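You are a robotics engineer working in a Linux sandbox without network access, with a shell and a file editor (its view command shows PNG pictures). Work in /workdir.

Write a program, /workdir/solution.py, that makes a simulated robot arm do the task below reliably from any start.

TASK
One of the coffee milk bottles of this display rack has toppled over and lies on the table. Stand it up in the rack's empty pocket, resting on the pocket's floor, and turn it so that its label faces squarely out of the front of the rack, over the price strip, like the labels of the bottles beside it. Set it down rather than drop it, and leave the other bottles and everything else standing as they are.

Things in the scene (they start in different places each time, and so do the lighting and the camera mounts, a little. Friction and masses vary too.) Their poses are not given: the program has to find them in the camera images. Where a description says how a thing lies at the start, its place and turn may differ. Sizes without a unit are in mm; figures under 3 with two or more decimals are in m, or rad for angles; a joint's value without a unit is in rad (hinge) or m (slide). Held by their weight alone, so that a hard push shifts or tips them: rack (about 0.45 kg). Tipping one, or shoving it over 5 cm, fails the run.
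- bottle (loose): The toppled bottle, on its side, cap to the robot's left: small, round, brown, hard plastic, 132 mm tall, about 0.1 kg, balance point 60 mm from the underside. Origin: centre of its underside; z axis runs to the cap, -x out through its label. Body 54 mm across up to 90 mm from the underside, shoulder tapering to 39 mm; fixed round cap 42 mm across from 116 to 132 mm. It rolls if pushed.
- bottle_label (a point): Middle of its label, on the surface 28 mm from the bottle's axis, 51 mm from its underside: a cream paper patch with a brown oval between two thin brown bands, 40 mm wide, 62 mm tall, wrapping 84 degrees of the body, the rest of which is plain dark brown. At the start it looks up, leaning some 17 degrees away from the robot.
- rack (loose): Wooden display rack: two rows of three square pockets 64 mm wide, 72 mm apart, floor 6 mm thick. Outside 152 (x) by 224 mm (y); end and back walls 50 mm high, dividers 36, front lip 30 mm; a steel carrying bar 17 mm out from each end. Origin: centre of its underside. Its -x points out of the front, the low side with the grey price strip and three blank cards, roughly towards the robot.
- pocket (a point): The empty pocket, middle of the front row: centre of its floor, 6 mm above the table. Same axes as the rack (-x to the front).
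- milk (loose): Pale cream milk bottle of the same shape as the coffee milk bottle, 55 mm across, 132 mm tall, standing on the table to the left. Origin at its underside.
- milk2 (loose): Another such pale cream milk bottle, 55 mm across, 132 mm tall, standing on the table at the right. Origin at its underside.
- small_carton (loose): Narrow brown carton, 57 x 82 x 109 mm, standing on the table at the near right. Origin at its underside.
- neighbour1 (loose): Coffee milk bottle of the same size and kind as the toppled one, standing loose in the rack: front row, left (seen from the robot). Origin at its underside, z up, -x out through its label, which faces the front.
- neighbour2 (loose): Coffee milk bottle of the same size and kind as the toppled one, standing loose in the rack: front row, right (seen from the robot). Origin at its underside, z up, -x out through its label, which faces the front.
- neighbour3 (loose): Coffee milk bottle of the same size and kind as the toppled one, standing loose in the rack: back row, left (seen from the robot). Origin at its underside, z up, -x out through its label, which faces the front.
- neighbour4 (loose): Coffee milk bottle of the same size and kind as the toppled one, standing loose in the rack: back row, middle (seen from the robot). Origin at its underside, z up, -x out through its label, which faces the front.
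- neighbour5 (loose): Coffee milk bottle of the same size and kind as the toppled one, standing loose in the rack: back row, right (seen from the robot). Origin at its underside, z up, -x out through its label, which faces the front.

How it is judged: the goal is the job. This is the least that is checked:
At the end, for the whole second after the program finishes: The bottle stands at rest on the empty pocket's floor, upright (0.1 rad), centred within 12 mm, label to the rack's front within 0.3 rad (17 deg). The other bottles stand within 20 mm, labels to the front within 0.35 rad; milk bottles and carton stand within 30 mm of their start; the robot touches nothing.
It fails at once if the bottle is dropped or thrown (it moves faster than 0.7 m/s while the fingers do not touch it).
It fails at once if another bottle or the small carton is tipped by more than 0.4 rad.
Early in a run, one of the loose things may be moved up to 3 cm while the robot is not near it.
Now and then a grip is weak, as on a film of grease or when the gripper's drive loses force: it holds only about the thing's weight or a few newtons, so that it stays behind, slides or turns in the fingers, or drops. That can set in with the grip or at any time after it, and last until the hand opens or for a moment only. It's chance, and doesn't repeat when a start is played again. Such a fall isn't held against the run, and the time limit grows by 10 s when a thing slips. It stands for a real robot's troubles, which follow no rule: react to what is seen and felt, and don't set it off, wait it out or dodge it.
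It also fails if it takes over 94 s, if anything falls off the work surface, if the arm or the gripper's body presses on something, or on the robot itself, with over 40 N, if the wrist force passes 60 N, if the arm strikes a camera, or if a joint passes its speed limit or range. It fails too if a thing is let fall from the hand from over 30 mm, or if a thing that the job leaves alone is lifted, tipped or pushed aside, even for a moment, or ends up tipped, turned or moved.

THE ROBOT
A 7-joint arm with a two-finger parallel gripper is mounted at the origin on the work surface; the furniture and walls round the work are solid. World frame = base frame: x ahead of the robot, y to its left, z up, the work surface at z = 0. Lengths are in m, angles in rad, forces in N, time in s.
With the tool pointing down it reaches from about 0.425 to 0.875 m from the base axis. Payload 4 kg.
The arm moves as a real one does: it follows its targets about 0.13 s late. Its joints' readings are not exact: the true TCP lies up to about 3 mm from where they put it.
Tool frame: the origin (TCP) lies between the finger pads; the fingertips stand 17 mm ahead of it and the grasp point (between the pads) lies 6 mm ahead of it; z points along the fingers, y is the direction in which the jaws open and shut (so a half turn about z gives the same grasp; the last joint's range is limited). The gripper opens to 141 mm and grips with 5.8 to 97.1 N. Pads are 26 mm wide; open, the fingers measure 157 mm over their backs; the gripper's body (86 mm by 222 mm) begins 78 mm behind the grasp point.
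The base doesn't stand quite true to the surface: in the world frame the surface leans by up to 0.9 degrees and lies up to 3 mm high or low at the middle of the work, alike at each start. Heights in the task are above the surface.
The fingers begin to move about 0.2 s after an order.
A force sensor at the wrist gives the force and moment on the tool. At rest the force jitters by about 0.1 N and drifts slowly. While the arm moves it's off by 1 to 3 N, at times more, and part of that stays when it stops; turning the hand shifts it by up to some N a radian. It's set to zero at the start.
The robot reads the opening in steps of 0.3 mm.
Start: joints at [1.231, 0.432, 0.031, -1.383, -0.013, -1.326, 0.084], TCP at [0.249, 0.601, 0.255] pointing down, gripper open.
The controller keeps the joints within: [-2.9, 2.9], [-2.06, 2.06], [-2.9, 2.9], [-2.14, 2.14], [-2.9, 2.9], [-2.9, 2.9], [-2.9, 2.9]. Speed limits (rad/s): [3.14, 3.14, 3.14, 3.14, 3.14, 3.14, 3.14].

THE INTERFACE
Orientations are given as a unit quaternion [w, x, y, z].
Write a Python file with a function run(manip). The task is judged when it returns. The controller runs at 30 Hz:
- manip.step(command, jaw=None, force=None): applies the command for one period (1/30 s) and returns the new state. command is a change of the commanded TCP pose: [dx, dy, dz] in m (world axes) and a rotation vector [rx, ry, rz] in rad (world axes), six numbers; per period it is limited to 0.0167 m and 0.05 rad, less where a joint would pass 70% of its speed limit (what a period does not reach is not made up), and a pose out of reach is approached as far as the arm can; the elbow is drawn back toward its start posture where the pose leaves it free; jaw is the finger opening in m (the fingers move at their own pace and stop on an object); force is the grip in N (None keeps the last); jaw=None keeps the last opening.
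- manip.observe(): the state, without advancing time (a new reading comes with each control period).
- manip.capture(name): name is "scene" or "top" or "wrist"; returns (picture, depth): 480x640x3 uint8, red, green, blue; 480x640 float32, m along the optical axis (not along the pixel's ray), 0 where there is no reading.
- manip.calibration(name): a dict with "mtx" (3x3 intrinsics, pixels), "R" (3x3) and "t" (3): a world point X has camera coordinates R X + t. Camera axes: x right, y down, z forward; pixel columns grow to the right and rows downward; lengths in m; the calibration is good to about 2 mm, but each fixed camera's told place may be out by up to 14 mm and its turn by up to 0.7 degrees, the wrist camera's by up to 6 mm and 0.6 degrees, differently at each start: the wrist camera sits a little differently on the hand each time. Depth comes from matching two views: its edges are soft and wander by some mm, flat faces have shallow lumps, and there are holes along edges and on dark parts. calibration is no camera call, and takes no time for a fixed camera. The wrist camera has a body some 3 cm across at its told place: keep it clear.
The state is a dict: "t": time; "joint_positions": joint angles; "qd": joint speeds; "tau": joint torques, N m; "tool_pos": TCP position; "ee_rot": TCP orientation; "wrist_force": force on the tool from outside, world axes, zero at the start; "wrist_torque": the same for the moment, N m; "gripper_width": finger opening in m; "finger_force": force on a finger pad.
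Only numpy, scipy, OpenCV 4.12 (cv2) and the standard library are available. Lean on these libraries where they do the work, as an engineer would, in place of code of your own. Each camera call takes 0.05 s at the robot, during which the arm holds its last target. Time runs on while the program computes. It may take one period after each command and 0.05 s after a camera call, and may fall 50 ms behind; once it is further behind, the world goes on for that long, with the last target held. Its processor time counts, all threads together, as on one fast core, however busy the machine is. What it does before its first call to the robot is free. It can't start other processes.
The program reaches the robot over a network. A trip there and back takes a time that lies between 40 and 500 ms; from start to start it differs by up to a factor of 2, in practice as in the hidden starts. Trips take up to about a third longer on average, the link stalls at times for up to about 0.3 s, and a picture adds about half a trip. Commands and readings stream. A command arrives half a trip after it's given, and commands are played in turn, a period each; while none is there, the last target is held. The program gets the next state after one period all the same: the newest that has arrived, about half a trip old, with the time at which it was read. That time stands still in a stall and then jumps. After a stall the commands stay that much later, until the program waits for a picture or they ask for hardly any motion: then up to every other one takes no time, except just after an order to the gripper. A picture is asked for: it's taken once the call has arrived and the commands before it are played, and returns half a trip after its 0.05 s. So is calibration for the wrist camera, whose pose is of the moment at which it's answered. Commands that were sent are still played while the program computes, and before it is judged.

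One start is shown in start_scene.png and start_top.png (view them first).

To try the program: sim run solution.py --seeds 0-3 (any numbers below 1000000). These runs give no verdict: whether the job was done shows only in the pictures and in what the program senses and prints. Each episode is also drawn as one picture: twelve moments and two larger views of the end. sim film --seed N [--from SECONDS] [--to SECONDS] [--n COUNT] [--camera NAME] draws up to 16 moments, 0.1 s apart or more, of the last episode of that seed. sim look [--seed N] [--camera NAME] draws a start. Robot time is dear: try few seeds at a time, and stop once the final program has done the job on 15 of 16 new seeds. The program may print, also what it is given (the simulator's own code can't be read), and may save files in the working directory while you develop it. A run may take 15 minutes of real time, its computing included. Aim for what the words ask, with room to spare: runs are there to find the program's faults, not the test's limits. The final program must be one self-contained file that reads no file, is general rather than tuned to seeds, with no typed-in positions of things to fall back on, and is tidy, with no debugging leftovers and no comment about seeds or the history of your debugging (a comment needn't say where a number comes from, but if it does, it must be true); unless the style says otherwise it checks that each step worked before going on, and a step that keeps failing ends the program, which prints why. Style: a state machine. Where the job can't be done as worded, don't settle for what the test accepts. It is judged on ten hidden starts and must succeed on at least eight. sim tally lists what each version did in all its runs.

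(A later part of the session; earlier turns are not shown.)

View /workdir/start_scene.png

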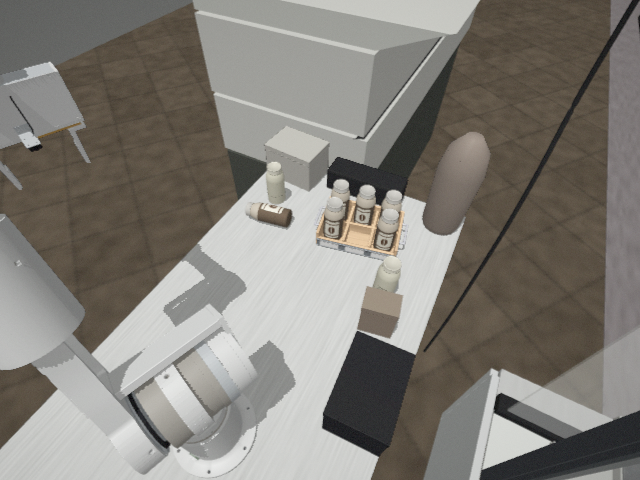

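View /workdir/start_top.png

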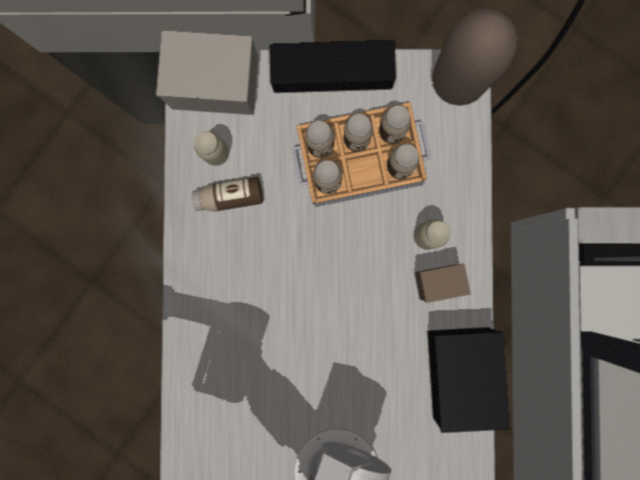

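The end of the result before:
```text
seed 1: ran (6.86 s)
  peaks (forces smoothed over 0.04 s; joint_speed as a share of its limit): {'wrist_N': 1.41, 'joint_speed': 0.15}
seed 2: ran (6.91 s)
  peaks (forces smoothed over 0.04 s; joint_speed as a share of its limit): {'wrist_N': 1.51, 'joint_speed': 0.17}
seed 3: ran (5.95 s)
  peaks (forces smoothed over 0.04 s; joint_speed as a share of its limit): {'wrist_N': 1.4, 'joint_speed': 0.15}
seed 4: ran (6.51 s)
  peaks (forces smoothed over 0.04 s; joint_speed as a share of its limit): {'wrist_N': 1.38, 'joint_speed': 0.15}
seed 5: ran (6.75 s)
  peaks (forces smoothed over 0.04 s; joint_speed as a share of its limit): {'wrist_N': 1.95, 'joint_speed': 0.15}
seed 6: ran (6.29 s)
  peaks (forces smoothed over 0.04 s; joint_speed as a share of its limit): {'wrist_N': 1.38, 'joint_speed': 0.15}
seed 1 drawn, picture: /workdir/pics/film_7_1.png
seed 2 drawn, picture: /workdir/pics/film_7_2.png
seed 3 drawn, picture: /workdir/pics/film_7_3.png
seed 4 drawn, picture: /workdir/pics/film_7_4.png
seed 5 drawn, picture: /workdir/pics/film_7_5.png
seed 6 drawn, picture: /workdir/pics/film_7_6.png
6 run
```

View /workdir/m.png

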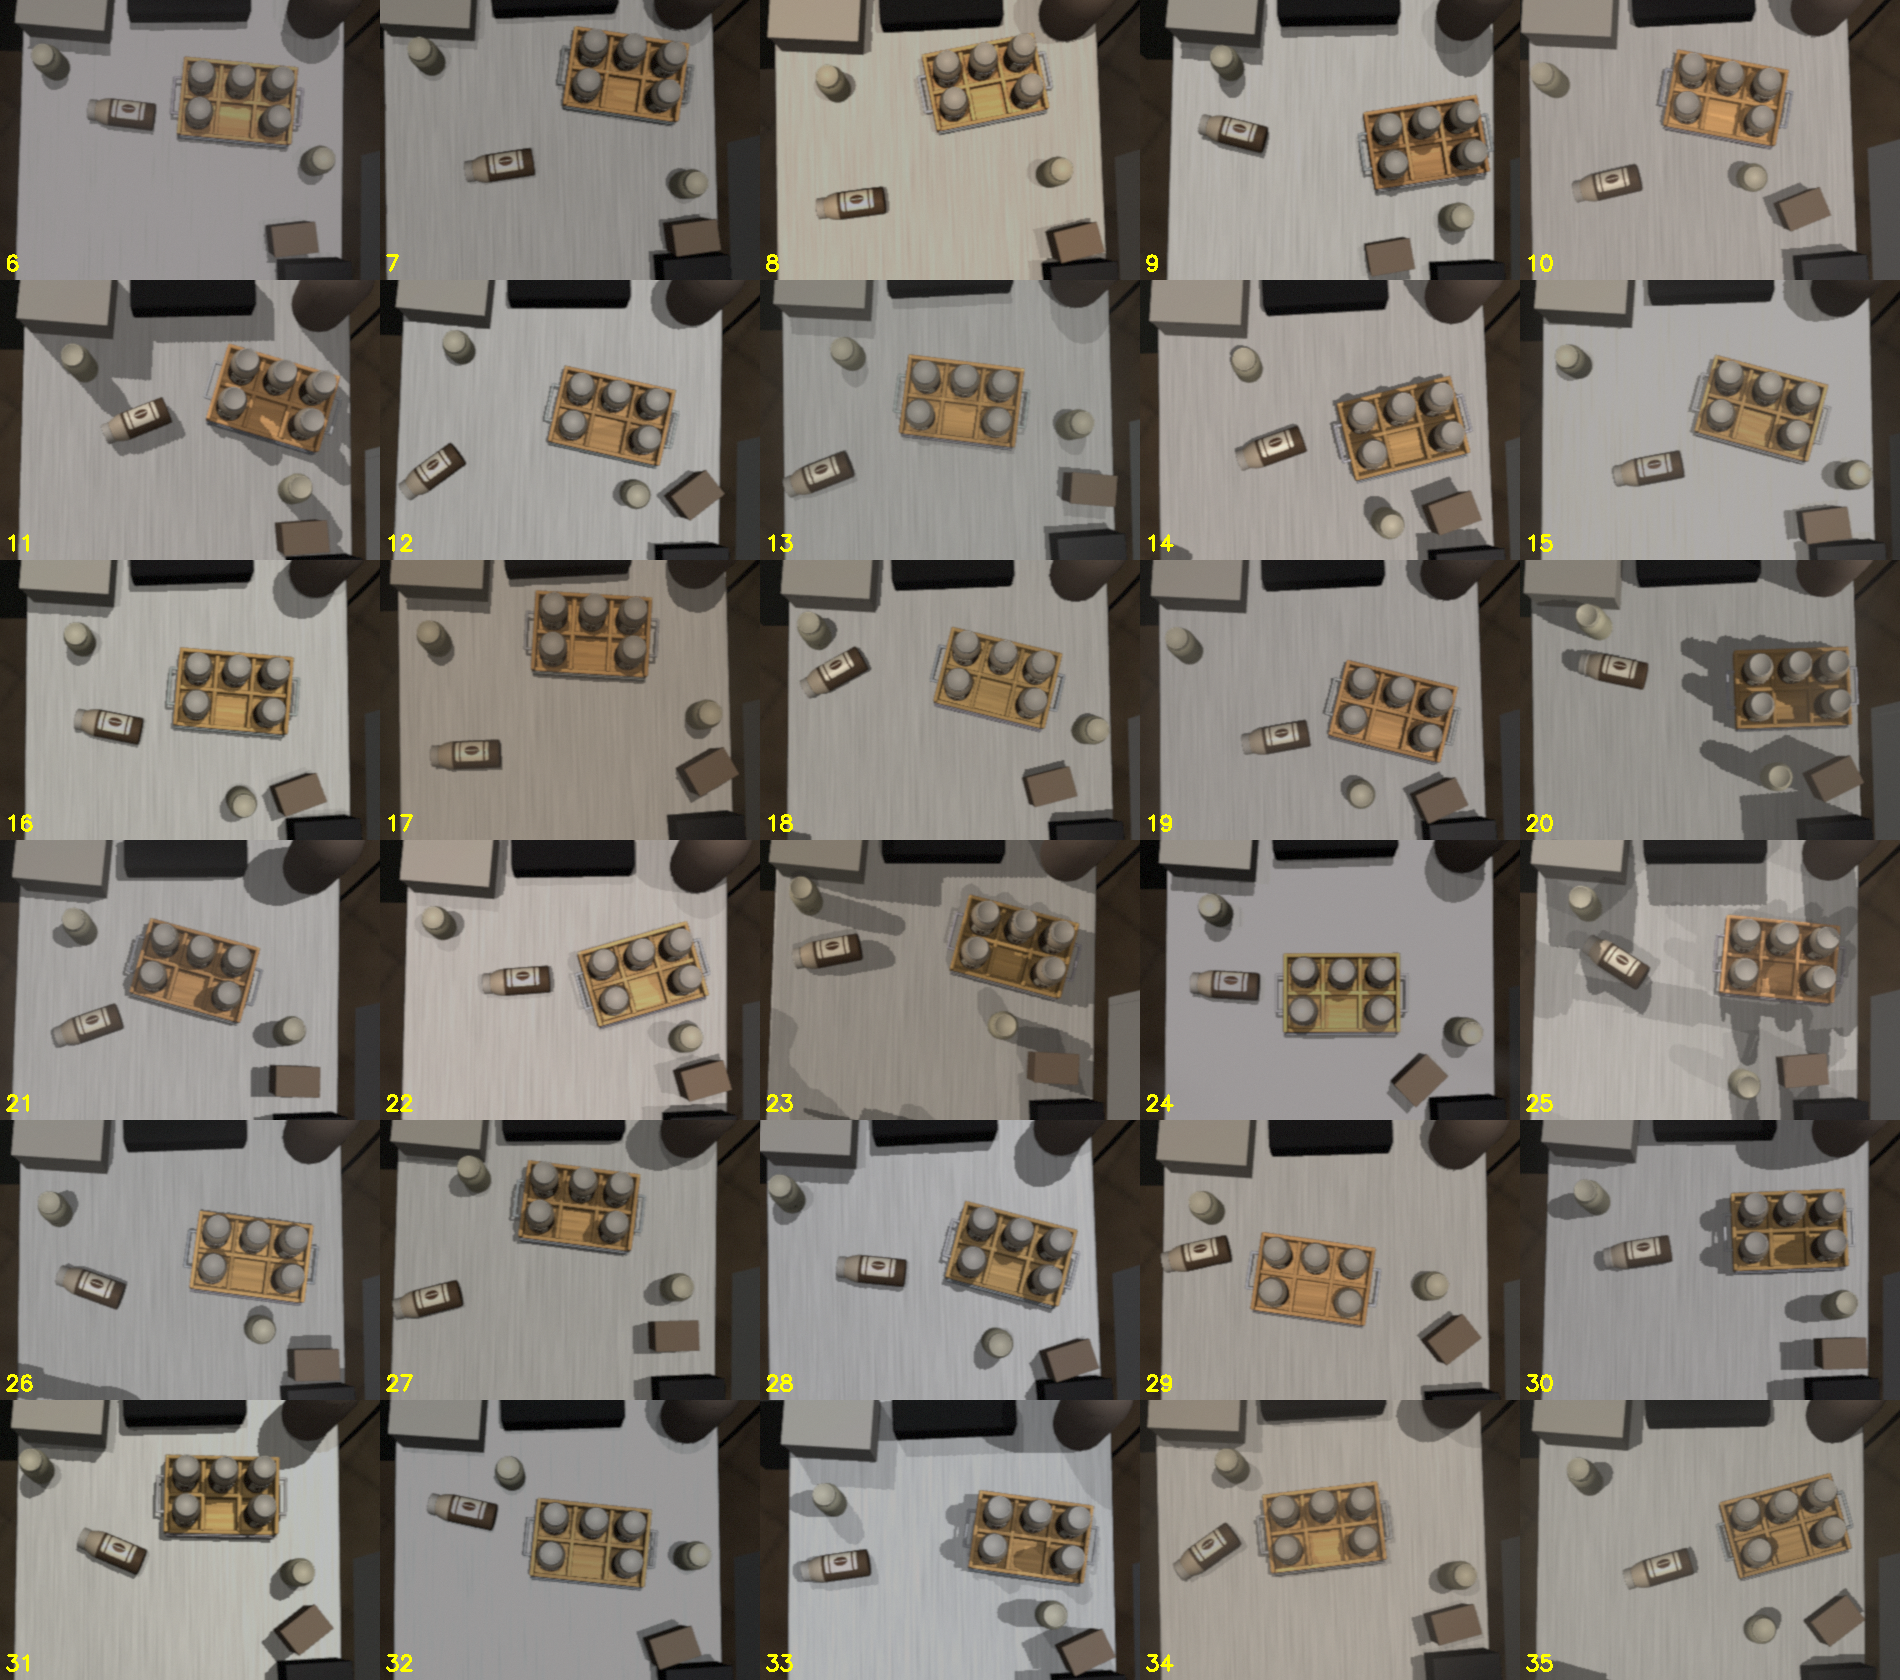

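```bash
cd /workdir; cat > a3.py <<'E'
import pickle,glob,numpy as np,cv2
from scipy.spatial.transform import Rotation as Ro
np.set_printoptions(precision=4,suppress=True,linewidth=170)
def cloud(im,d,c,s=None):
    v,u=np.nonzero(d>0);K=c['mtx'];z=d[v,u]
    X=np.stack([(u-K[0,2])/K[0,0]*z,(v-K[1,2])/K[1,1]*z,z],1)
    return (X-c['t'])@c['R']
def plane(X):
    X=X[(X[:,0]>.2)&(X[:,0]<.7)&(abs(X[:,1])<.27)];c=np.zeros(3)
    A=np.c_[X[:,0]-.5,X[:,1],np.ones(len(X))]
    for t in(.025,.01,.005,.003):
        m=abs(A@c-X[:,2])<t;c=np.linalg.lstsq(A[m],X[m,2],rcond=None)[0]
    return np.r_[np.degrees(c[:2]),c[2]*1e3,(A@c-X[:,2])[m].std()*1e3]
I=[];Z=[]
out=np.full((6*260,1500,3),255,np.uint8)
for k,f in enumerate(sorted(glob.glob('data/p2_*'))):
    log,d=pickle.load(open(f,'rb'))
    print(*[plane(cloud(*d[n])) for n in('top','scene','w1')])
    im,dep,c,s=d['w1'];R=Ro.from_quat(s['ee_rot'],scalar_first=True).as_matrix()
    print('   cam',R.T@(-c['R'].T@c['t']-s['tool_pos']),'err',s['tool_pos']-log[-1]['cp'],Ro.from_matrix(R@log[-1]['cr'].T).as_rotvec(),s['gripper_width'],s['joint_positions'],c['mtx'][0])
    I.append(im[...,::-1]);Z.append(cv2.resize(d['w0'][0][260:400,120:520,::-1],None,fx=2.4,fy=2.4,interpolation=cv2.INTER_CUBIC))
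    T=(cloud(*d['w1'])-s['tool_pos'])@R
    T=T[(T[:,2]<.04)&(T[:,2]>-.125)&(abs(T[:,1])<.1)&(T[:,0]>-.03)&(T[:,0]<.04)]
    for j,(a,o) in enumerate([(T[:,0],0),(T[:,1]-.07,500),(T[:,1]+.07,1000)]):
        m=abs(a)<.04;out[(a[m]*3000+130+260*k).astype(int),(T[m,2]*3000+375+o).astype(int)]=0
        for g in np.arange(-4,5):cv2.line(out,(o,130+260*k+g*30),(o+495,130+260*k+g*30),(200,200,255) if g else (0,0,255))
        cv2.line(out,(o+375+51,0),(o+375+51,2000),(255,0,0))
cv2.imwrite('m.png',np.vstack([np.hstack(I[:3]),np.hstack(I[3:])]+[np.hstack(Z[i:i+2]) for i in (0,2)]));cv2.imwrite('m2.png',out)
E
python3 a3.py
```

View /workdir/m.png

View /workdir/m2.png

```text
[ 0.8463 -0.596   4.2765  1.6343] [ 1.0636 -0.1441  7.1625  1.4071] [ 0.6636 -0.164   5.7231  0.9584]
   cam [ 0.0841  0.0114 -0.1794] err [ 0.0011 -0.0012  0.0037] [-0.0046 -0.0032  0.0019] 0.14044199999999998 [ 0.4689  0.24   -0.2858 -1.4934  0.0626 -1.4156  0.1794] [385.1697   0.     317.7977]
[ 0.7086 -0.0898 -8.3513  1.6516] [ 0.5351 -0.4733 -1.2656  1.3976] [ 0.8564 -0.3918 -1.023   0.9672]
   cam [ 0.084   0.0114 -0.1794] err [ 0.001  -0.0012  0.0037] [-0.0046 -0.0033  0.0019] 0.14044199999999998 [ 0.4689  0.2398 -0.2857 -1.4936  0.0626 -1.4156  0.1795] [385.1697   0.     317.7977]
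[ 0.4872 -0.7512  2.7295  1.644 ] [ 0.9643 -0.5451 -4.087   1.3939] [ 0.6823 -0.0912  1.6027  0.9629]
   cam [ 0.0841  0.0114 -0.1794] err [ 0.0012 -0.0011  0.0038] [-0.0047 -0.0034  0.002 ] 0.14044199999999998 [ 0.469   0.2402 -0.2858 -1.493   0.0627 -1.4156  0.1794] [385.1697   0.     317.7977]
[ 0.5793  0.2307 -4.2618  1.6429] [ 0.782   0.1731 -0.7437  1.3841] [ 0.6517 -0.2222  2.2173  0.9587]
   cam [ 0.084   0.0114 -0.1794] err [ 0.0009 -0.0012  0.0037] [-0.0047 -0.003   0.0019] 0.14044199999999998 [ 0.4688  0.2397 -0.2857 -1.4938  0.0626 -1.4158  0.1795] [385.1697   0.     317.7977]
[ 0.431  -0.0735 -9.4434  1.6329] [ 0.3977 -0.3263  2.799   1.4108] [ 0.6143 -0.2272 -2.5554  0.9669]
   cam [ 0.0841  0.0114 -0.1794] err [ 0.0009 -0.0013  0.0037] [-0.0047 -0.0028  0.0018] 0.14044199999999998 [ 0.4688  0.2398 -0.2857 -1.4937  0.0626 -1.4159  0.1795] [385.1697   0.     317.7977]
[0.9523 0.1    6.2547 1.6352] [ 0.7442  0.4164 -6.1593  1.3753] [ 0.8348 -0.62   -1.028   0.9659]
   cam [ 0.084   0.0114 -0.1794] err [ 0.0008 -0.0013  0.0037] [-0.0046 -0.0029  0.0018] 0.14044199999999998 [ 0.4687  0.2396 -0.2857 -1.4939  0.0626 -1.4157  0.1794] [385.1697   0.     317.7977]
```

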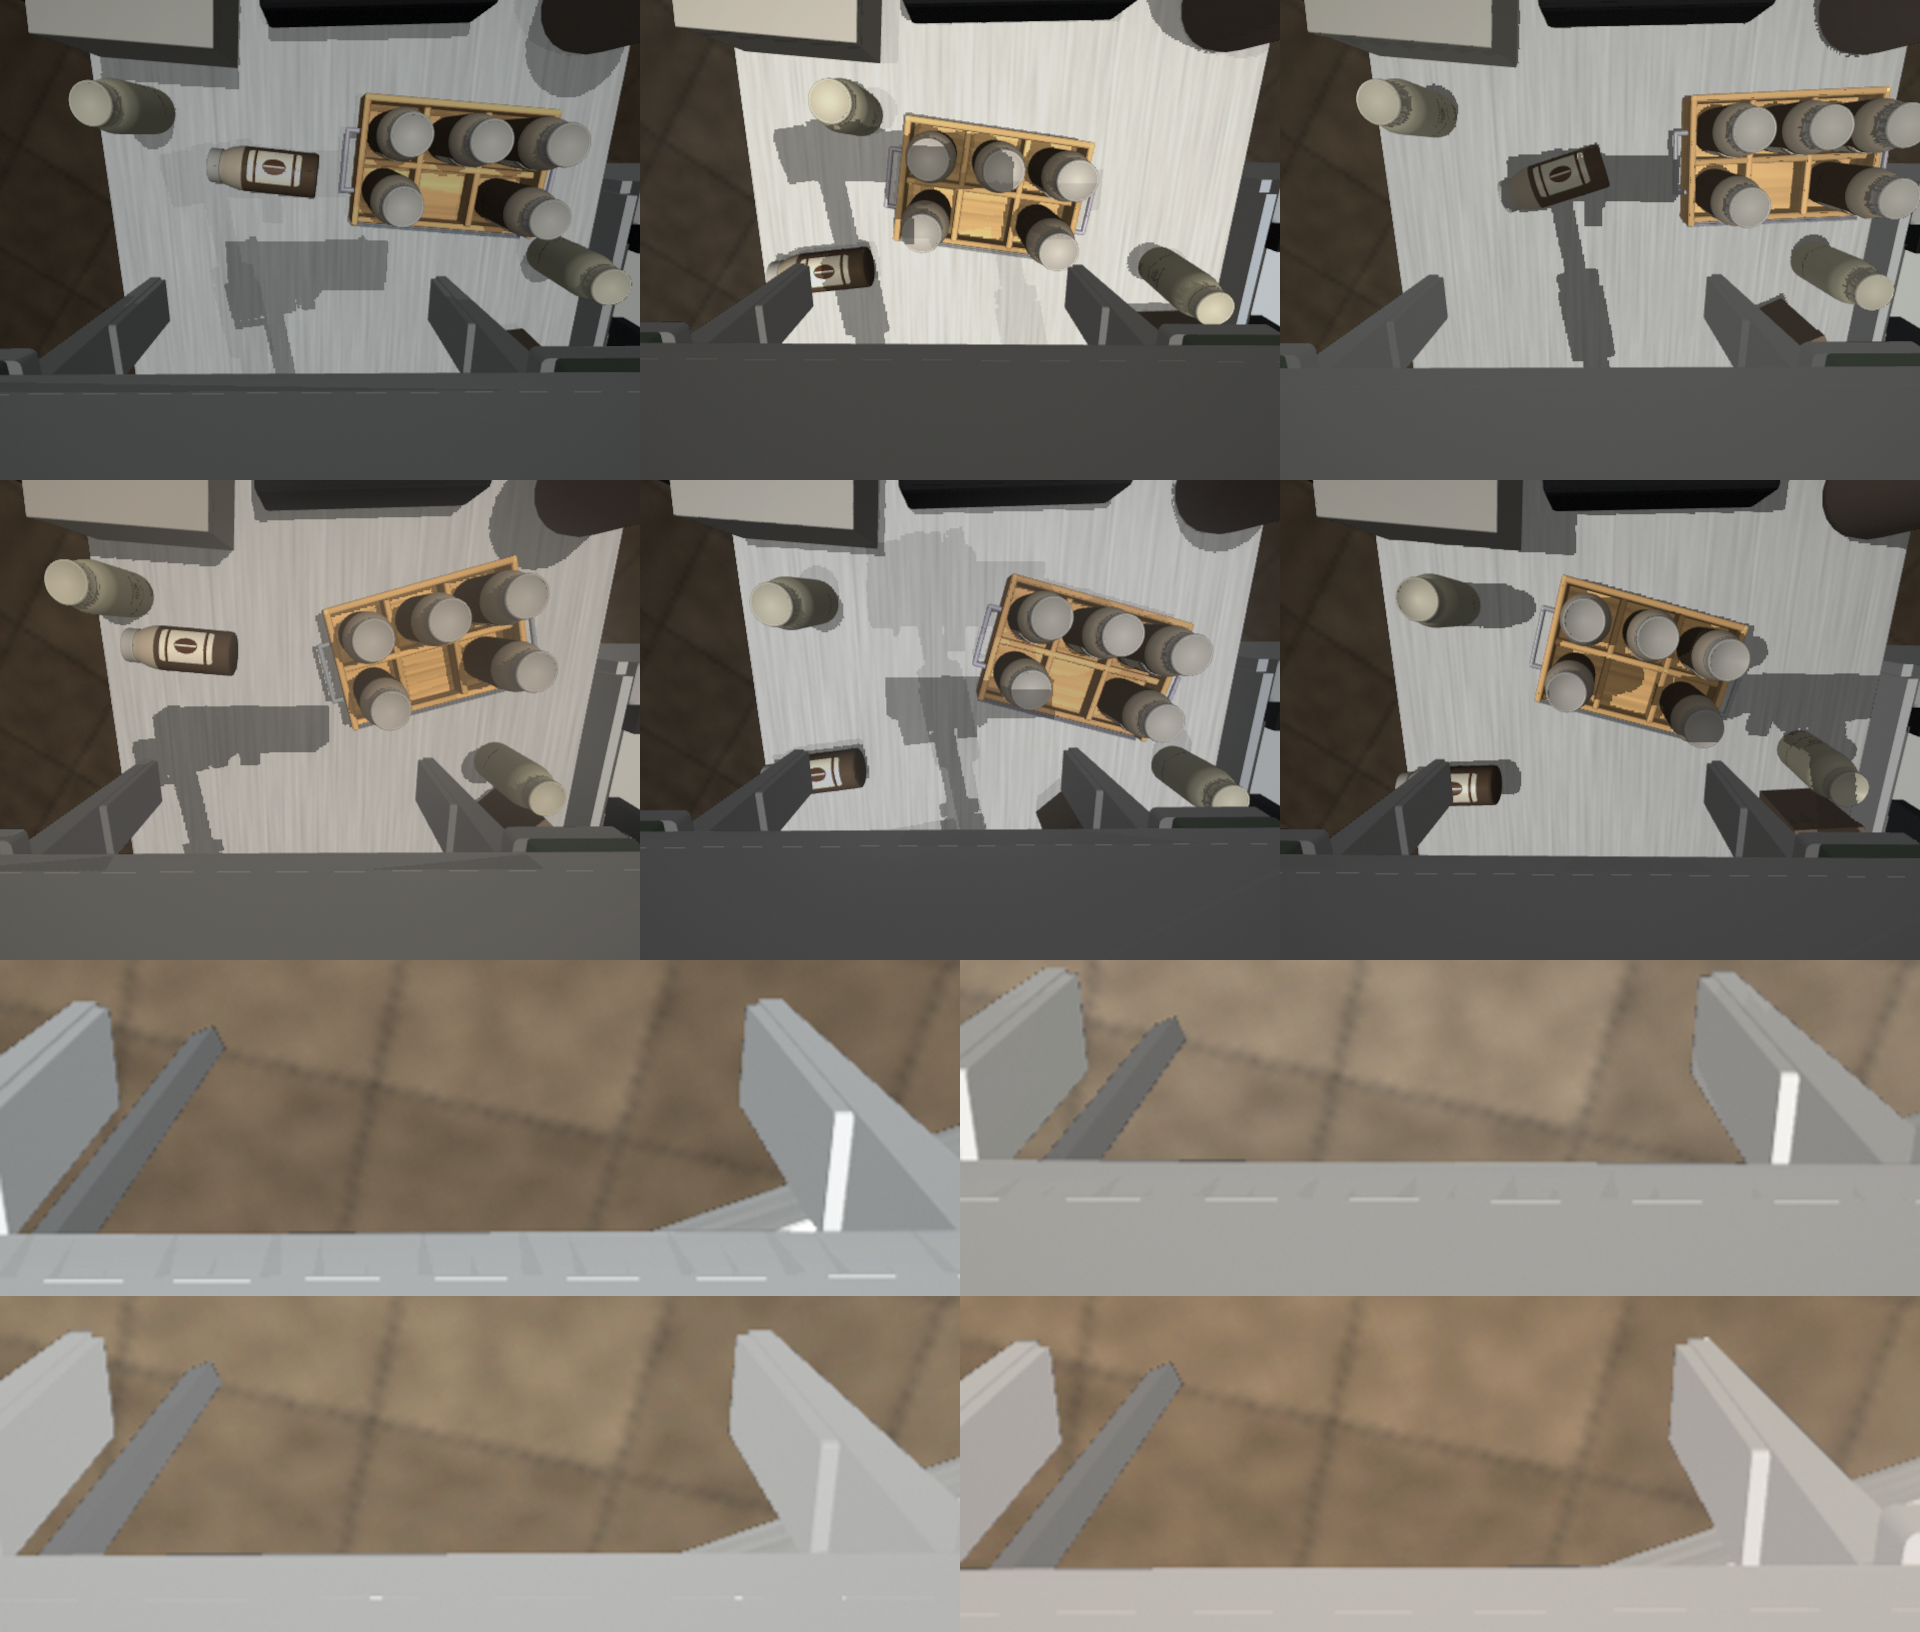

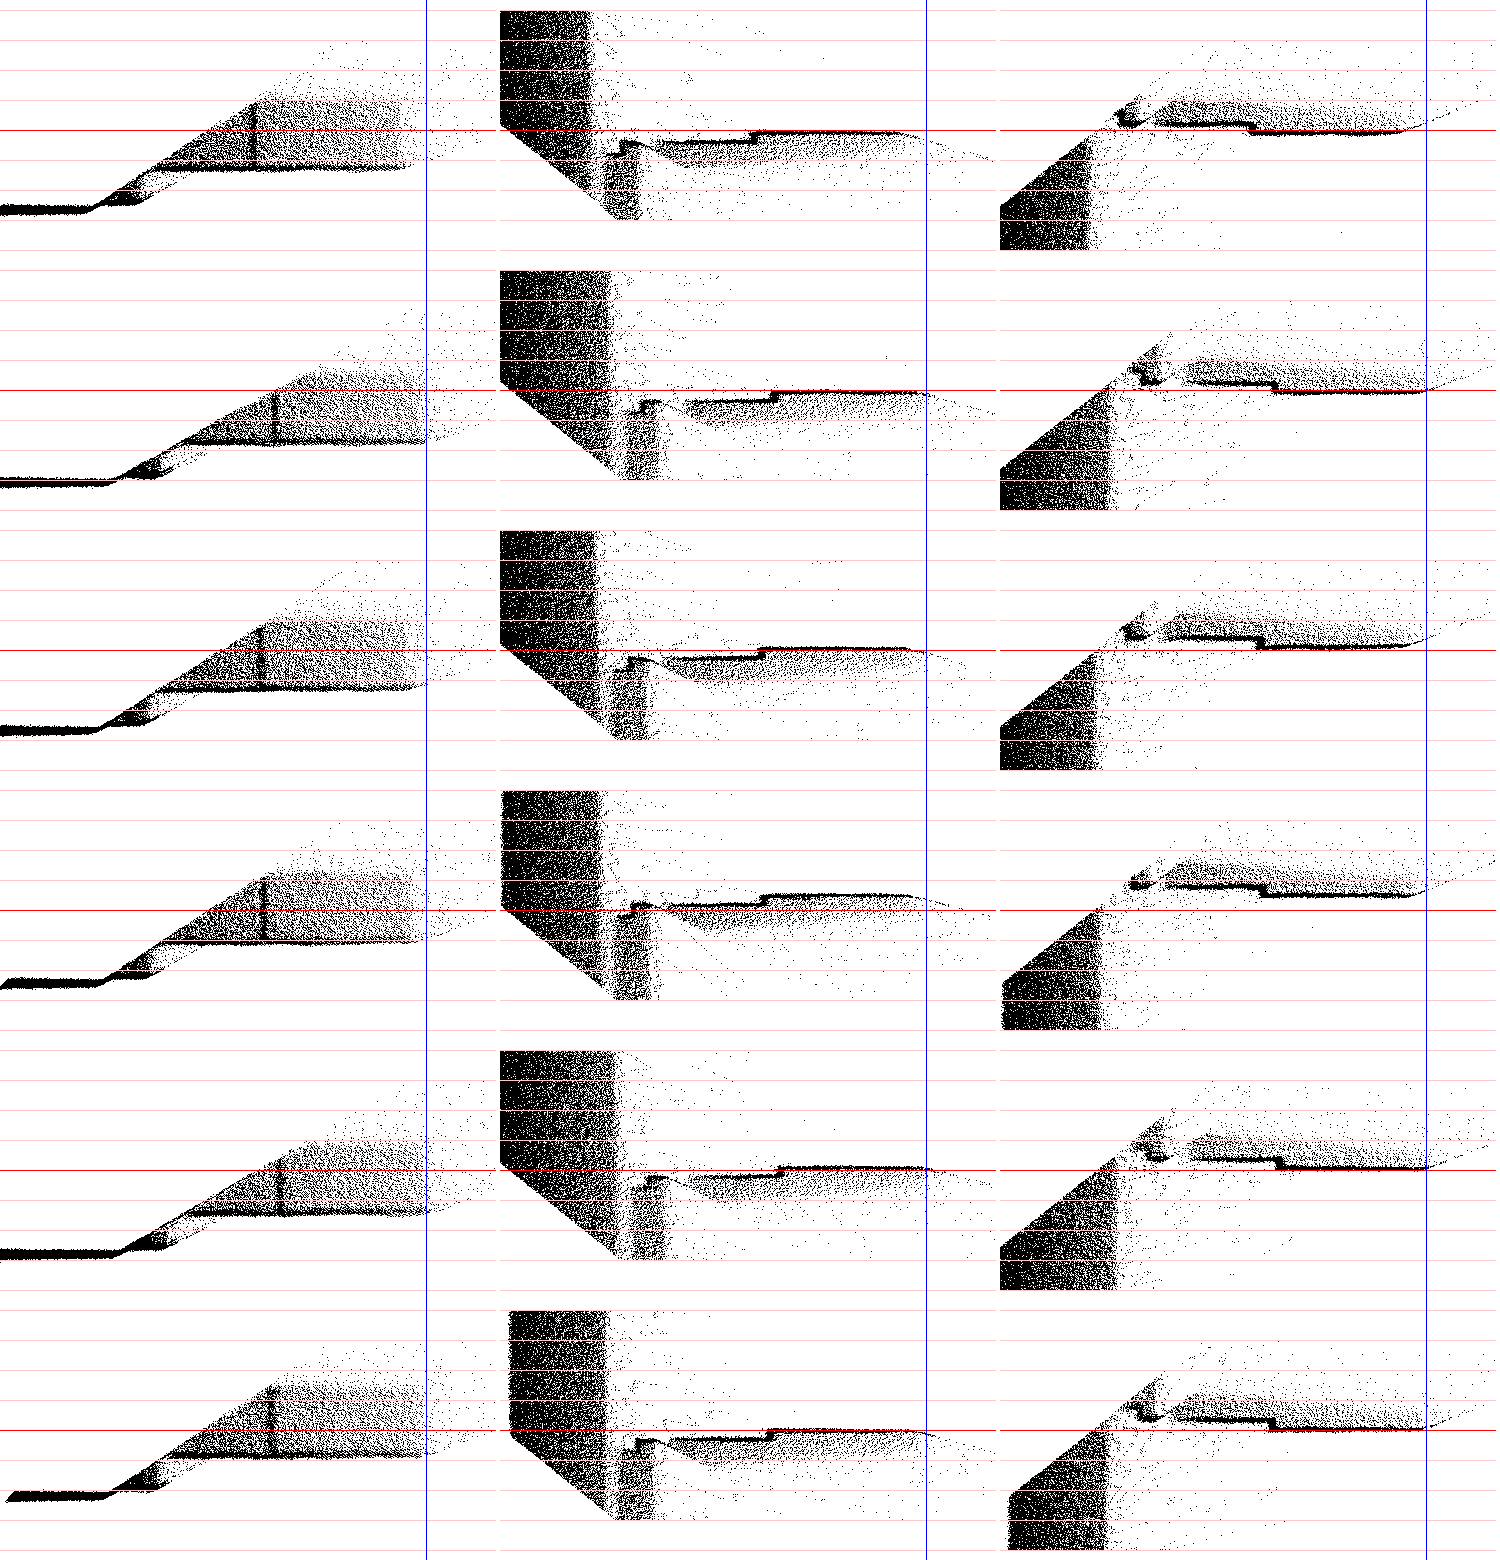

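```bash
cd /workdir; cat > a4.py <<'E'
import pickle,glob,numpy as np,cv2
from scipy.spatial.transform import Rotation as Ro
from scipy.optimize import least_squares
np.set_printoptions(precision=4,suppress=True,linewidth=170)
log,shots=pickle.load(open('data/probe.pkl','rb'))
for l in log[:14:2]+log[70:97:2]: print(round(l['t'],3),(l['tool_pos']-l['cp'])*1e3,l['wrist_force'],abs(l['qd']).max().round(4))
print([(round(l['t'],2),round(l['gripper_width'],4)) for l in log[175:225:3]])
def cloud(im,d,c,s=None):
    v,u=np.nonzero(d>0);K=c['mtx'];z=d[v,u]
    X=np.stack([(u-K[0,2])/K[0,0]*z,(v-K[1,2])/K[1,1]*z,z],1)
    return (X-c['t'])@c['R']
D=[pickle.load(open(f,'rb'))[1] for f in sorted(glob.glob('data/p2_*'))]
for w in [d[k] for d in D for k in('w0','w1')]+[(*shots[k]['wrist'],shots[k]['s']) for k in(0,1)]:
    s=w[3];R=Ro.from_quat(s['ee_rot'],scalar_first=True).as_matrix();T=(cloud(*w)-s['tool_pos'])@R
    h=s['gripper_width']/2
    F=T[(abs(abs(T[:,1])-h)<.015)&(T[:,2]>-.06)&(T[:,2]<.005)&(abs(T[:,0])<.022)]
    P=F[(F[:,2]>-.025)&(abs(F[:,0])<.005)]
    yl,yr=np.median(P[P[:,1]>0,1]),np.median(P[P[:,1]<0,1]);dy=(yl+yr)/2
    out=abs(F[:,1]-dy)-(yl-yr)/2
    dx=np.median(F[(out>.002)&(out<.007)&(F[:,2]>-.025),0])-.013
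    st=F[(out>.0008)&(out<.0022)&(abs(F[:,0]-dx)<.008)&(F[:,2]<-.02)]
    print(np.array([dx,dy,np.median(st[:,2]),(yl-yr)/2-h,st[:,2].std()])*1e3,len(st))
# bottle profile
w=D[3]['w1'];X=cloud(*w);m=(X[:,2]>.014)&(X[:,2]<.07)&(abs(X[:,0]-.55)<.045)&(X[:,1]>.15)&(X[:,1]<.35);B=X[m]
c=B.mean(0);a=np.linalg.svd(B-c,full_matrices=False)[2][0];a*=np.sign(a[1]);s=(B-c)@a
def res(p,Q):
    ax=Ro.from_rotvec([p[2],0,p[3]]).apply(a);return np.linalg.norm(np.cross(Q-c-[p[0],0,p[1]],ax),axis=1)-.027
Q=B[(s>s.min()+.01)&(s<s.min()+.085)&(B[:,2]>.042)];p=least_squares(res,[0,-.02,0,0],args=(Q,),loss='soft_l1',f_scale=.001).x
r=res(p,B)+.027;o=np.full((400,1600,3),255,np.uint8);s=s-s.min()
for x,y,b in zip(s,r,B):
    if abs(y)<.04:cv2.circle(o,(int(x*1e4)+100,399-int(y*1e4)),2,(0,0,255) if abs((b-c-[p[0],0,0])@np.cross(a,[0,0,1]))<.01 else (0,0,0),-1)
for k in range(16):cv2.line(o,(k*100,0),(k*100,400),(200,200,200));cv2.line(o,(0,399-k*100),(1600,399-k*100),(200,200,200))
z=cv2.resize(w[0][125:215,100:260,::-1],None,fx=10,fy=10,interpolation=cv2.INTER_CUBIC)
cv2.imwrite('m.png',np.vstack([o,z]));print(c+[p[0],0,p[1]])
E
python3 a4.py
```

View /workdir/m.png

```text
1.392 [-0.0208  0.2363  0.0326] [ 0.1523 -0.1693 -0.0465] 0.0006
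1.45 [-1.0556  1.8911 -0.172 ] [ 0.2809 -0.2663  0.0182] 0.0014
1.533 [-3.0965  5.1374 -0.5595] [ 0.2398 -0.1109 -0.0044] 0.0009
1.583 [-6.0322  9.8665 -1.1191] [ 0.4089 -0.0694  0.0677] 0.0014
1.642 [-9.8907 15.9731 -1.8589] [ 0.4175 -0.2443  0.1496] 0.0011
1.75 [-14.5329  23.4012  -2.7451] [ 0.2388  0.1916 -0.1723] 0.0095
1.775 [-19.8208  31.9594  -3.7353] [-0.0397  0.7303 -0.4973] 0.0203
3.708 [-32.111   46.9937  -3.0298] [ 1.921  -2.8278  0.1616] 0.3211
3.817 [-23.02    31.9858  -0.4014] [ 3.7293 -1.6495 -0.2581] 0.2901
3.875 [-18.4316  24.928    0.6361] [ 3.2943 -0.998   0.7049] 0.2633
3.925 [-14.4181  19.2187   1.3728] [ 1.7952 -1.2187 -0.5766] 0.2418
3.992 [-9.7306 12.723   2.1516] [ 2.0418 -0.5446  0.7343] 0.2126
4.067 [-5.4135  6.635   2.7796] [ 2.3355 -1.9756  1.3288] 0.1761
4.142 [-2.087   1.3437  3.2956] [ 2.5952 -3.5901 -0.4813] 0.1442
4.217 [-0.2864 -1.2161  3.5197] [ 2.6015 -2.3502  0.4023] 0.0972
4.258 [ 0.0894 -1.426   3.5049] [ 2.5221 -1.9674  0.2504] 0.0778
4.325 [ 0.3266 -1.1361  3.2388] [ 1.9023 -1.3468 -0.3147] 0.0854
4.408 [ 0.7535 -0.7883  2.9948] [ 1.8391 -1.0521 -0.0668] 0.0801
4.467 [ 1.0514 -0.5558  2.8195] [ 2.0327 -1.0559 -0.498 ] 0.0776
4.542 [ 1.4604 -0.3558  2.6052] [ 2.2141 -1.1606 -0.2688] 0.0754
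6.167 [ 0.4607 -0.5329  3.6532] [ 1.8985 -1.3663 -0.012 ] 0.0005
[(10.38, 0.1404), (10.47, 0.1404), (10.54, 0.1404), (10.67, 0.1404), (10.78, 0.1404), (10.83, 0.1375), (10.97, 0.1204), (11.03, 0.1111), (11.16, 0.0934), (11.26, 0.0793), (11.37, 0.0638), (11.45, 0.0558), (11.57, 0.0542), (11.68, 0.0539), (11.78, 0.0539), (11.84, 0.0539), (11.96, 0.0539)]
[ -0.3468   1.0265 -40.6075  -0.2659   5.4251] 332
[ -0.2609   0.9804 -40.6678  -0.2994   4.5442] 291
[  4.3648   0.58   -33.7865  -0.2078   6.3174] 249
[  4.2646   0.6288 -33.4799  -0.3272   5.383 ] 225
[  0.0621  -0.803  -38.252    0.1279   4.903 ] 323
[  0.0374  -0.8199 -38.3265   0.0704   6.1736] 318
[ -2.441   -4.8652 -37.2229  -0.1571   7.0309] 396
[ -2.3616  -4.8402 -37.0818  -0.2491   7.0445] 371
[  1.2241  -0.503  -32.035   -0.2122   5.1516] 243
[  1.2748  -0.4917 -31.8989  -0.3298   5.0402] 239
[ -4.5935   0.1731 -34.7834  -0.0509   7.7814] 319
[ -4.6742   0.1779 -34.8644   0.0523   7.6654] 318
[ -3.1922   0.7083 -38.4935  -0.2125   7.8507] 394
[ -3.2514   0.8043 -38.7486  -0.1727   7.2215] 424
[0.5766 0.2264 0.0297]
```

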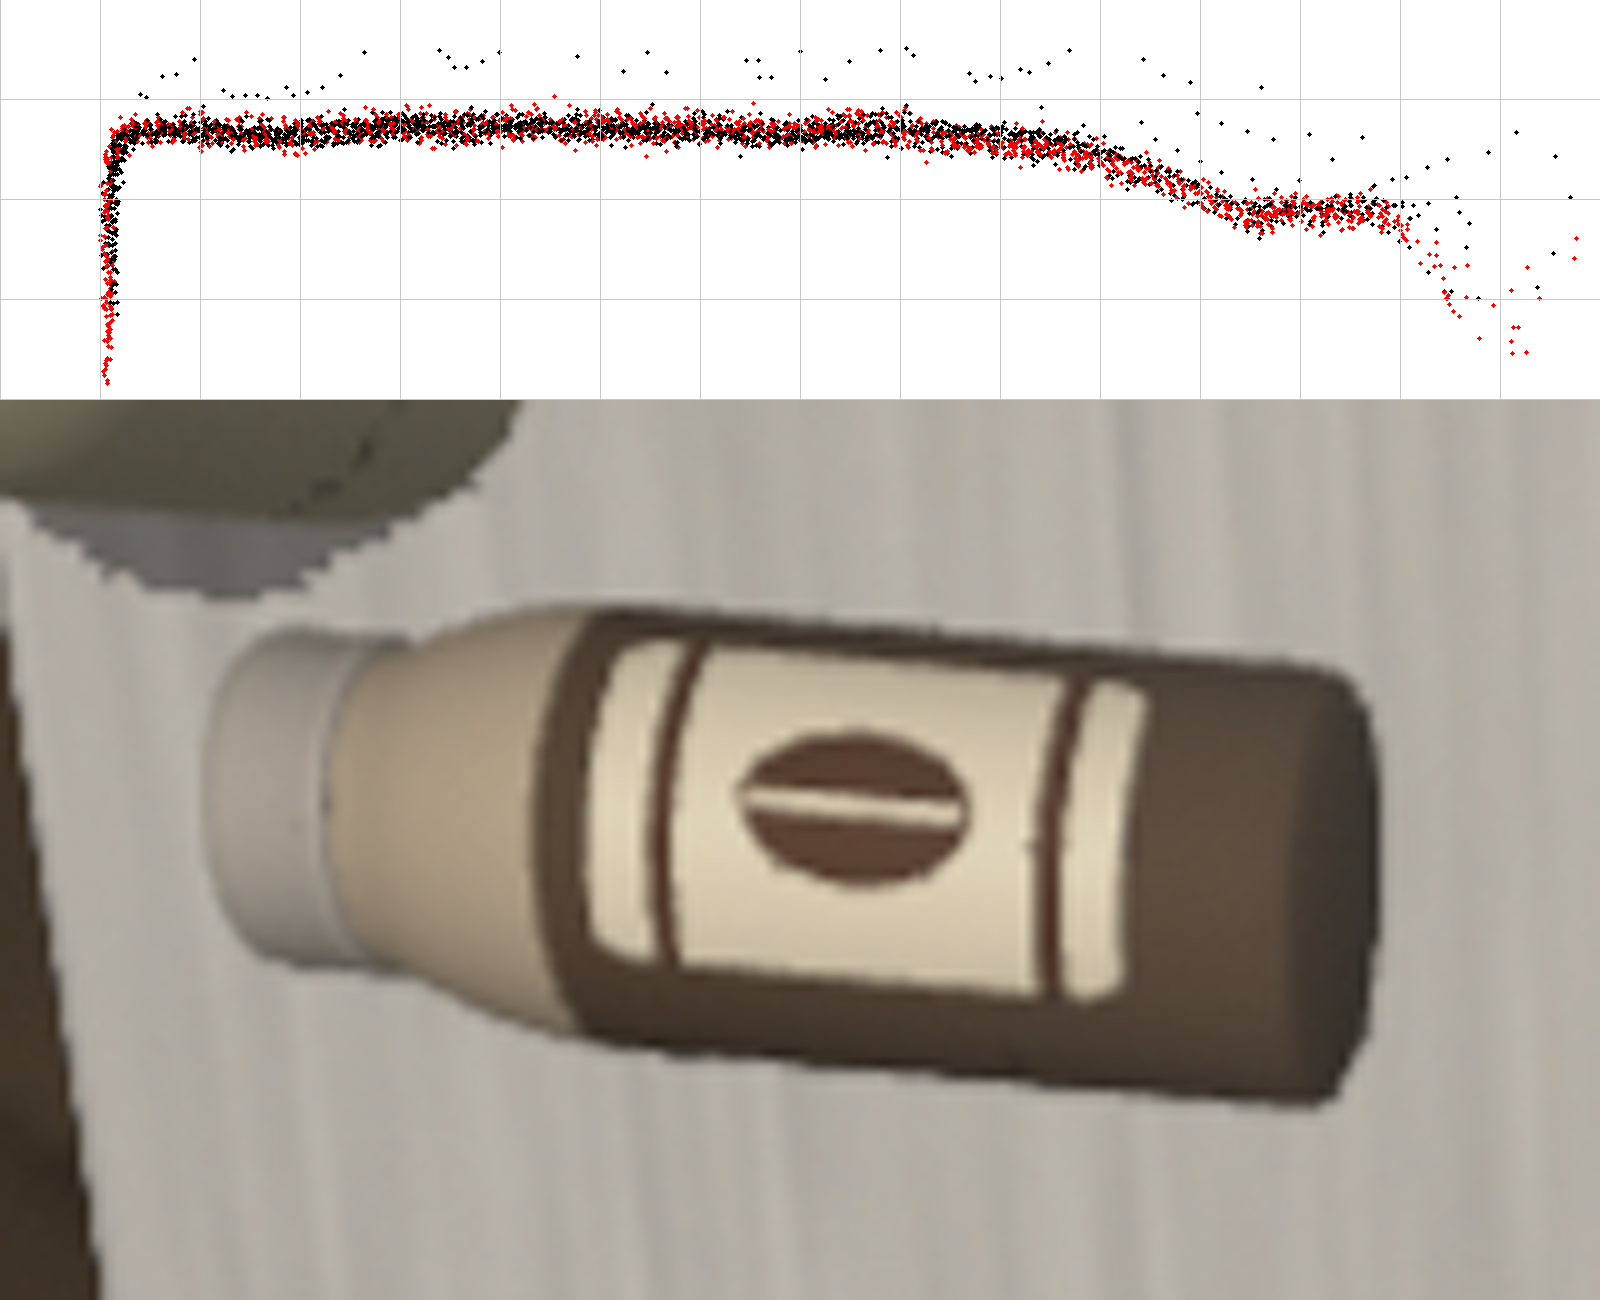

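```bash
cd /workdir; cat > solution.py <<'E'
"""Stand the toppled coffee milk bottle in the rack's empty pocket, label to the front.

The arm cannot lean its hand far enough towards itself to take the bottle straight from
the table into the pocket, so the job is done in transfers: a slanted grip on the body
stands the bottle on a free spot, and a grip on the cap from above turns it and lowers
it into the pocket. A bottle that cannot be stood up from where it lies is first moved.

Each transfer runs through the same states, and SURVEY picks it from what it sees:

    SURVEY -> PLAN -> APPROACH -> GRASP -> LIFT -> CARRY -> ALIGN -> SET_DOWN -> RELEASE
      ^------------------------------------------------------------------------------'

Poses are 4x4 matrices (or stacks of them) in the table frame: the world frame, levelled
so that the work surface is z = 0. Units are m, rad, N and s.
"""
from collections import Counter
from dataclasses import dataclass
from enum import Enum, auto
from itertools import permutations, product

import cv2
import numpy as np
from scipy import ndimage, sparse
from scipy.optimize import least_squares
from scipy.sparse.csgraph import dijkstra
from scipy.spatial.transform import Rotation

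EX, EY, UP = np.eye(3)

# Bottle: outline as (radius, height), from the middle of the underside to that of the cap.
OUTLINE = np.array([(0, 0), (27, 0), (27, 90), (24, 102), (19.5, 113), (19.5, 116),
                    (21, 116), (21, 132), (0, 132)]) / 1000
BODY_RADIUS, CAP_RADIUS, BOTTLE_HEIGHT = 0.027, 0.021, 0.132

# Rack: boards as (centre x, centre y, half size x, half size y, height).
BOARDS = np.array([(0, 0, 76, 112, 6), (-72, 0, 4, 112, 30), (72, 0, 4, 112, 50),
                   (0, 108, 76, 4, 50), (0, -108, 76, 4, 50), (0, 0, 4, 112, 36),
                   (0, 36, 76, 4, 36), (0, -36, 76, 4, 36)]) / 1000
POCKET = np.array([-0.036, 0.0, 0.006])
NEIGHBOURS = np.array([(-36, 72, 6), (-36, -72, 6), (36, 72, 6), (36, 0, 6), (36, -72, 6)]) / 1000

# Arm.
SHOULDER_HEIGHT, UPPER_ARM, FOREARM, WRIST_OFFSET, HAND_LENGTH = 0.2428, 0.5132, 0.4439, 0.0526, 0.3448
BASE_RADIUS = 0.24
PERIOD = 1 / 30

# Hand, in the tool frame.
GRASP_POINT, FINGERTIP, PAD_REAR, PAD_HALF_WIDTH = 0.006, 0.017, -0.036, 0.013
BODY_BOX = np.array([(-0.060, -0.111, -0.205), (0.033, 0.111, -0.072)])
FULL_OPENING, BODY_OPENING, CAP_OPENING = 0.141, 0.080, 0.060
EMPTY_WIDTH = 0.033         # jaws closed further than this hold no part of the bottle
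GRIP_FORCE = 20.0

SURVEY_HEIGHT = 0.38
CAP_GRIP_HEIGHT = 0.126     # grasp point above the bottle's underside
TABLE_LIFT = 0.015          # gap under the bottle while it is turned over the table
RACK_LIFTS = (0.048, 0.160)  # gap under it on the way to the pocket: over the lip, or over all
MARGIN = 0.012              # least planned gap between the hand and other things
TOUCH_FORCE, BUMP_FORCE = 2.5, 20.0
LABEL_TOLERANCE, TILT_TOLERANCE = 0.15, 0.07
MAX_FAILURES, MAX_TRANSFERS = 4, 7


class StepFailed(Exception):
    """A step did not have the expected result."""


# ---------------------------------------------------------------------------- geometry

def pose(rotation=np.eye(3), position=(0, 0, 0)):
    rotation, position = np.asarray(rotation), np.asarray(position)
    out = np.zeros(np.broadcast_shapes(rotation.shape[:-2], position.shape[:-1]) + (4, 4))
    out[..., :3, :3], out[..., :3, 3], out[..., 3, 3] = rotation, position, 1
    return out


def turn(axis, angle):
    """Rotation matrices about a unit axis, one for each angle."""
    angle = np.asarray(angle, float)
    return Rotation.from_rotvec(angle.reshape(-1, 1) * axis).as_matrix().reshape(angle.shape + (3, 3))


def swing(source, target):
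    """The smallest rotation that takes one direction to another."""
    return Rotation.align_vectors(target, source)[0].as_matrix()


def shifted(frame, offset):
    return pose(frame[..., :3, :3], frame[..., :3, 3] + offset)


def transform(frame, points):
    return points @ np.swapaxes(frame[..., :3, :3], -1, -2) + frame[..., None, :3, 3]


def unit(vector):
    return vector / np.linalg.norm(vector)


def wrap(angle):
    return (angle + np.pi) % (2 * np.pi) - np.pi


def yaw_of(frame):
    return np.arctan2(frame[..., 1, 0], frame[..., 0, 0])


def tilt_of(frame):
    return np.arccos(np.clip(frame[2, 2], -1, 1))


def angle_between(a, b):
    trace = np.sum(a[..., :3, :3] * b[..., :3, :3], axis=(-1, -2))
    return np.arccos(np.clip((trace - 1) / 2, -1, 1))


def distance_between(a, b):
    return np.linalg.norm(a[..., :3, 3] - b[..., :3, 3], axis=-1)


def line(start, end, count=12):
    """Poses along the straight way between two poses."""
    share = np.linspace(0, 1, count)[:, None]
    rotvec = Rotation.from_matrix(end[:3, :3] @ start[:3, :3].T).as_rotvec()
    return pose(Rotation.from_rotvec(share * rotvec).as_matrix() @ start[:3, :3],
                start[:3, 3] + share * (end[:3, 3] - start[:3, 3]))


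def lowest_point(bottle):
    rise = bottle[..., 2, 2, None]
    reach = OUTLINE[:, 1] * rise - OUTLINE[:, 0] * np.sqrt(np.clip(1 - rise ** 2, 0, 1))
    return bottle[..., 2, 3] + reach.min(axis=-1)


def at_height(bottle, gap):
    """The bottle moved up or down until its lowest point is at the given height."""
    return shifted(bottle, np.asarray(gap - lowest_point(bottle))[..., None] * UP)


def centre_of(bottle):
    return bottle[..., :3, 3] + bottle[..., :3, 2] * BOTTLE_HEIGHT / 2


def pointed(bottle, axis):
    """The bottle swung about its centre until its cap points along the axis."""
    return pose(swing(bottle[:3, 2], axis) @ bottle[:3, :3], centre_of(bottle) - axis * BOTTLE_HEIGHT / 2)


def is_standing(bottle):
    return tilt_of(bottle) < 0.6


def pocket_of(rack):
    return rack @ pose(position=POCKET)


# --------------------------------------------------------------------------- arm model

def joints_for(tools):
    """Joint angles for a stack of tool poses, with the elbow straight up (third joint at 0)."""
    wrist = tools[:, :3, 3] - HAND_LENGTH * tools[:, :3, 2] - SHOULDER_HEIGHT * UP
    flange = Rotation.from_matrix(tools[:, :3, :3] @ turn(UP, np.pi))
    wrist_axis = np.zeros(3)
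    for _ in range(4):
        x, y, z = (wrist + WRIST_OFFSET * wrist_axis).T
        cosine = (x * x + y * y + z * z - UPPER_ARM ** 2 - FOREARM ** 2) / (2 * UPPER_ARM * FOREARM)
        bend = np.arccos(np.clip(cosine, -1, 1))
        base = np.arctan2(y, x)
        lean = np.arctan2(np.hypot(x, y), z) - np.arctan2(FOREARM * np.sin(bend),
                                                         UPPER_ARM + FOREARM * np.cos(bend))
        forearm = Rotation.from_euler("ZY", np.c_[base, lean + bend])
        roll, pitch, spin = (forearm.inv() * flange).as_euler("ZYZ").T
        wrist_axis = forearm.apply(np.c_[-np.sin(roll), np.cos(roll), 0 * roll])
    return np.c_[base, lean, 0 * base, -bend, roll, -pitch, spin]


def tools_for(joints):
    """The inverse of joints_for."""
    q = joints.T
    upper = turn(UP, q[0]) @ turn(EY, q[1])
    fore = upper @ turn(EY, -q[3]) @ turn(UP, q[4])
    hand = fore @ turn(EY, -q[5]) @ turn(UP, q[6] + np.pi)
    return pose(hand, SHOULDER_HEIGHT * UP + UPPER_ARM * upper[..., 2] + FOREARM * fore[..., 2]
                - WRIST_OFFSET * fore[..., 1] + HAND_LENGTH * hand[..., 2])


def reachable(tools, slack=0.0):
    """Which poses keep the joints clear of their limits and the arm clear of singularities."""
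    low = np.array([-0.8, -0.20, -1, -2.04, -2.0, -2.3, -2.6]) - slack
    high = np.array([1.6, 1.30, 1, -0.50, 2.0, -0.4, 2.6]) + slack
    joints = joints_for(tools)
    return np.all((joints > low) & (joints < high), axis=1)


def followable(path, slack=0.0):
    return reachable(path, slack).all() and np.abs(np.diff(joints_for(path), axis=0)).max() < 1.0


def box_surface(low, high, spacing=0.02):
    axes = [np.linspace(a, b, int(np.ceil((b - a) / spacing)) + 1) for a, b in zip(low, high)]
    grid = np.stack(np.meshgrid(*axes), axis=-1).reshape(-1, 3)
    return grid[(np.isclose(grid, low) | np.isclose(grid, high)).any(axis=1)]


def finger_boxes(opening):
    """The fingers, which are thicker towards their roots, as boxes in the tool frame."""
    half = opening / 2
    left = [np.array([(-PAD_HALF_WIDTH, half, -0.015), (PAD_HALF_WIDTH, half + 0.009, FINGERTIP)]),
            np.array([(-PAD_HALF_WIDTH, half, -0.075), (PAD_HALF_WIDTH, half + 0.017, -0.015)])]
    return left + [np.sort(box * (1, -1, 1), axis=0) for box in left]


def hand_shape(opening, camera):
    """Balls (x, y, z, radius) in the tool frame that outline the hand, its camera and the wrist."""
    points = np.vstack([box_surface(*box) for box in [BODY_BOX] + finger_boxes(opening)])
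    balls = [(*camera, 0.025), (0, 0, -0.23, 0.04), (0, 0, -0.28, 0.04), (0, 0, -HAND_LENGTH, 0.115)]
    return np.vstack([np.c_[points, np.zeros(len(points))], balls])


# ------------------------------------------------------------------------------- robot

class Robot:
    """Streams motions to the arm and reads its sensors, in the table frame."""

    def __init__(self, manip):
        self.manip = manip
        self.table = np.eye(4)      # the table frame in the world frame
        self.state = manip.observe()
        self.target = self._world_tool()
        self.mount = np.linalg.inv(self.target) @ self._told_camera("wrist")[1]
        self.optics = manip.calibration("wrist")["mtx"]
        self.holding = False

    def _world_tool(self):
        rotation = Rotation.from_quat(self.state["ee_rot"], scalar_first=True)
        return pose(rotation.as_matrix(), self.state["tool_pos"])

    def _told_camera(self, name):
        told = self.manip.calibration(name)
        return told["mtx"], np.linalg.inv(pose(told["R"], told["t"]))

    @property
    def tool(self):
        return np.linalg.inv(self.table) @ self._world_tool()

    @property
    def goal(self):
        """The pose last commanded, which the measured one trails."""
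        return np.linalg.inv(self.table) @ self.target

    @property
    def width(self):
        return self.state["gripper_width"]

    @property
    def force(self):
        return np.array(self.state["wrist_force"])

    def step_to(self, tool, **gripper):
        target = self.table @ tool
        rotvec = Rotation.from_matrix(target[:3, :3] @ self.target[:3, :3].T).as_rotvec()
        self.state = self.manip.step(np.r_[target[:3, 3] - self.target[:3, 3], rotvec], **gripper)
        self.target = target

    def wait(self, seconds):
        for _ in range(round(seconds / PERIOD)):
            self.state = self.manip.step(np.zeros(6))

    def catch_up(self):
        """Return once the arm has played all commands and come to rest."""
        self.wait(0.25)
        self.manip.calibration("wrist")     # answered only after the commands before it
        self.state = self.manip.observe()

    def jaws(self, opening):
        self.step_to(self.goal, jaw=opening, force=GRIP_FORCE)

    def follow(self, path, speed=0.35, spin=1.2, ramp=0.4):
        """Run smoothly through the poses; stop on a bump or if the bottle leaves the fingers."""
        path = np.concatenate([self.goal[None], path])
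        times = np.maximum.reduce([distance_between(path[1:], path[:-1]) / speed,
                                   angle_between(path[1:], path[:-1]) / spin,
                                   np.abs(wrap(np.diff(joints_for(path), axis=0))).max(axis=1) / 1.6])
        times = np.r_[0, np.cumsum(times + 1e-6)]
        pad = round(ramp / PERIOD / 2)
        ticks = PERIOD * np.arange(-pad, np.ceil(times[-1] / PERIOD) + pad + 1)
        samples = np.stack([np.interp(ticks, times, entry) for entry in path.reshape(-1, 16).T], axis=1)
        window = np.hanning(2 * pad + 3)[1:-1]
        samples = ndimage.convolve1d(samples, window / window.sum(), axis=0, mode="nearest").reshape(-1, 4, 4)
        rest = self.force
        for tool in pose(Rotation.from_matrix(samples[:, :3, :3]).as_matrix(), samples[:, :3, 3]):
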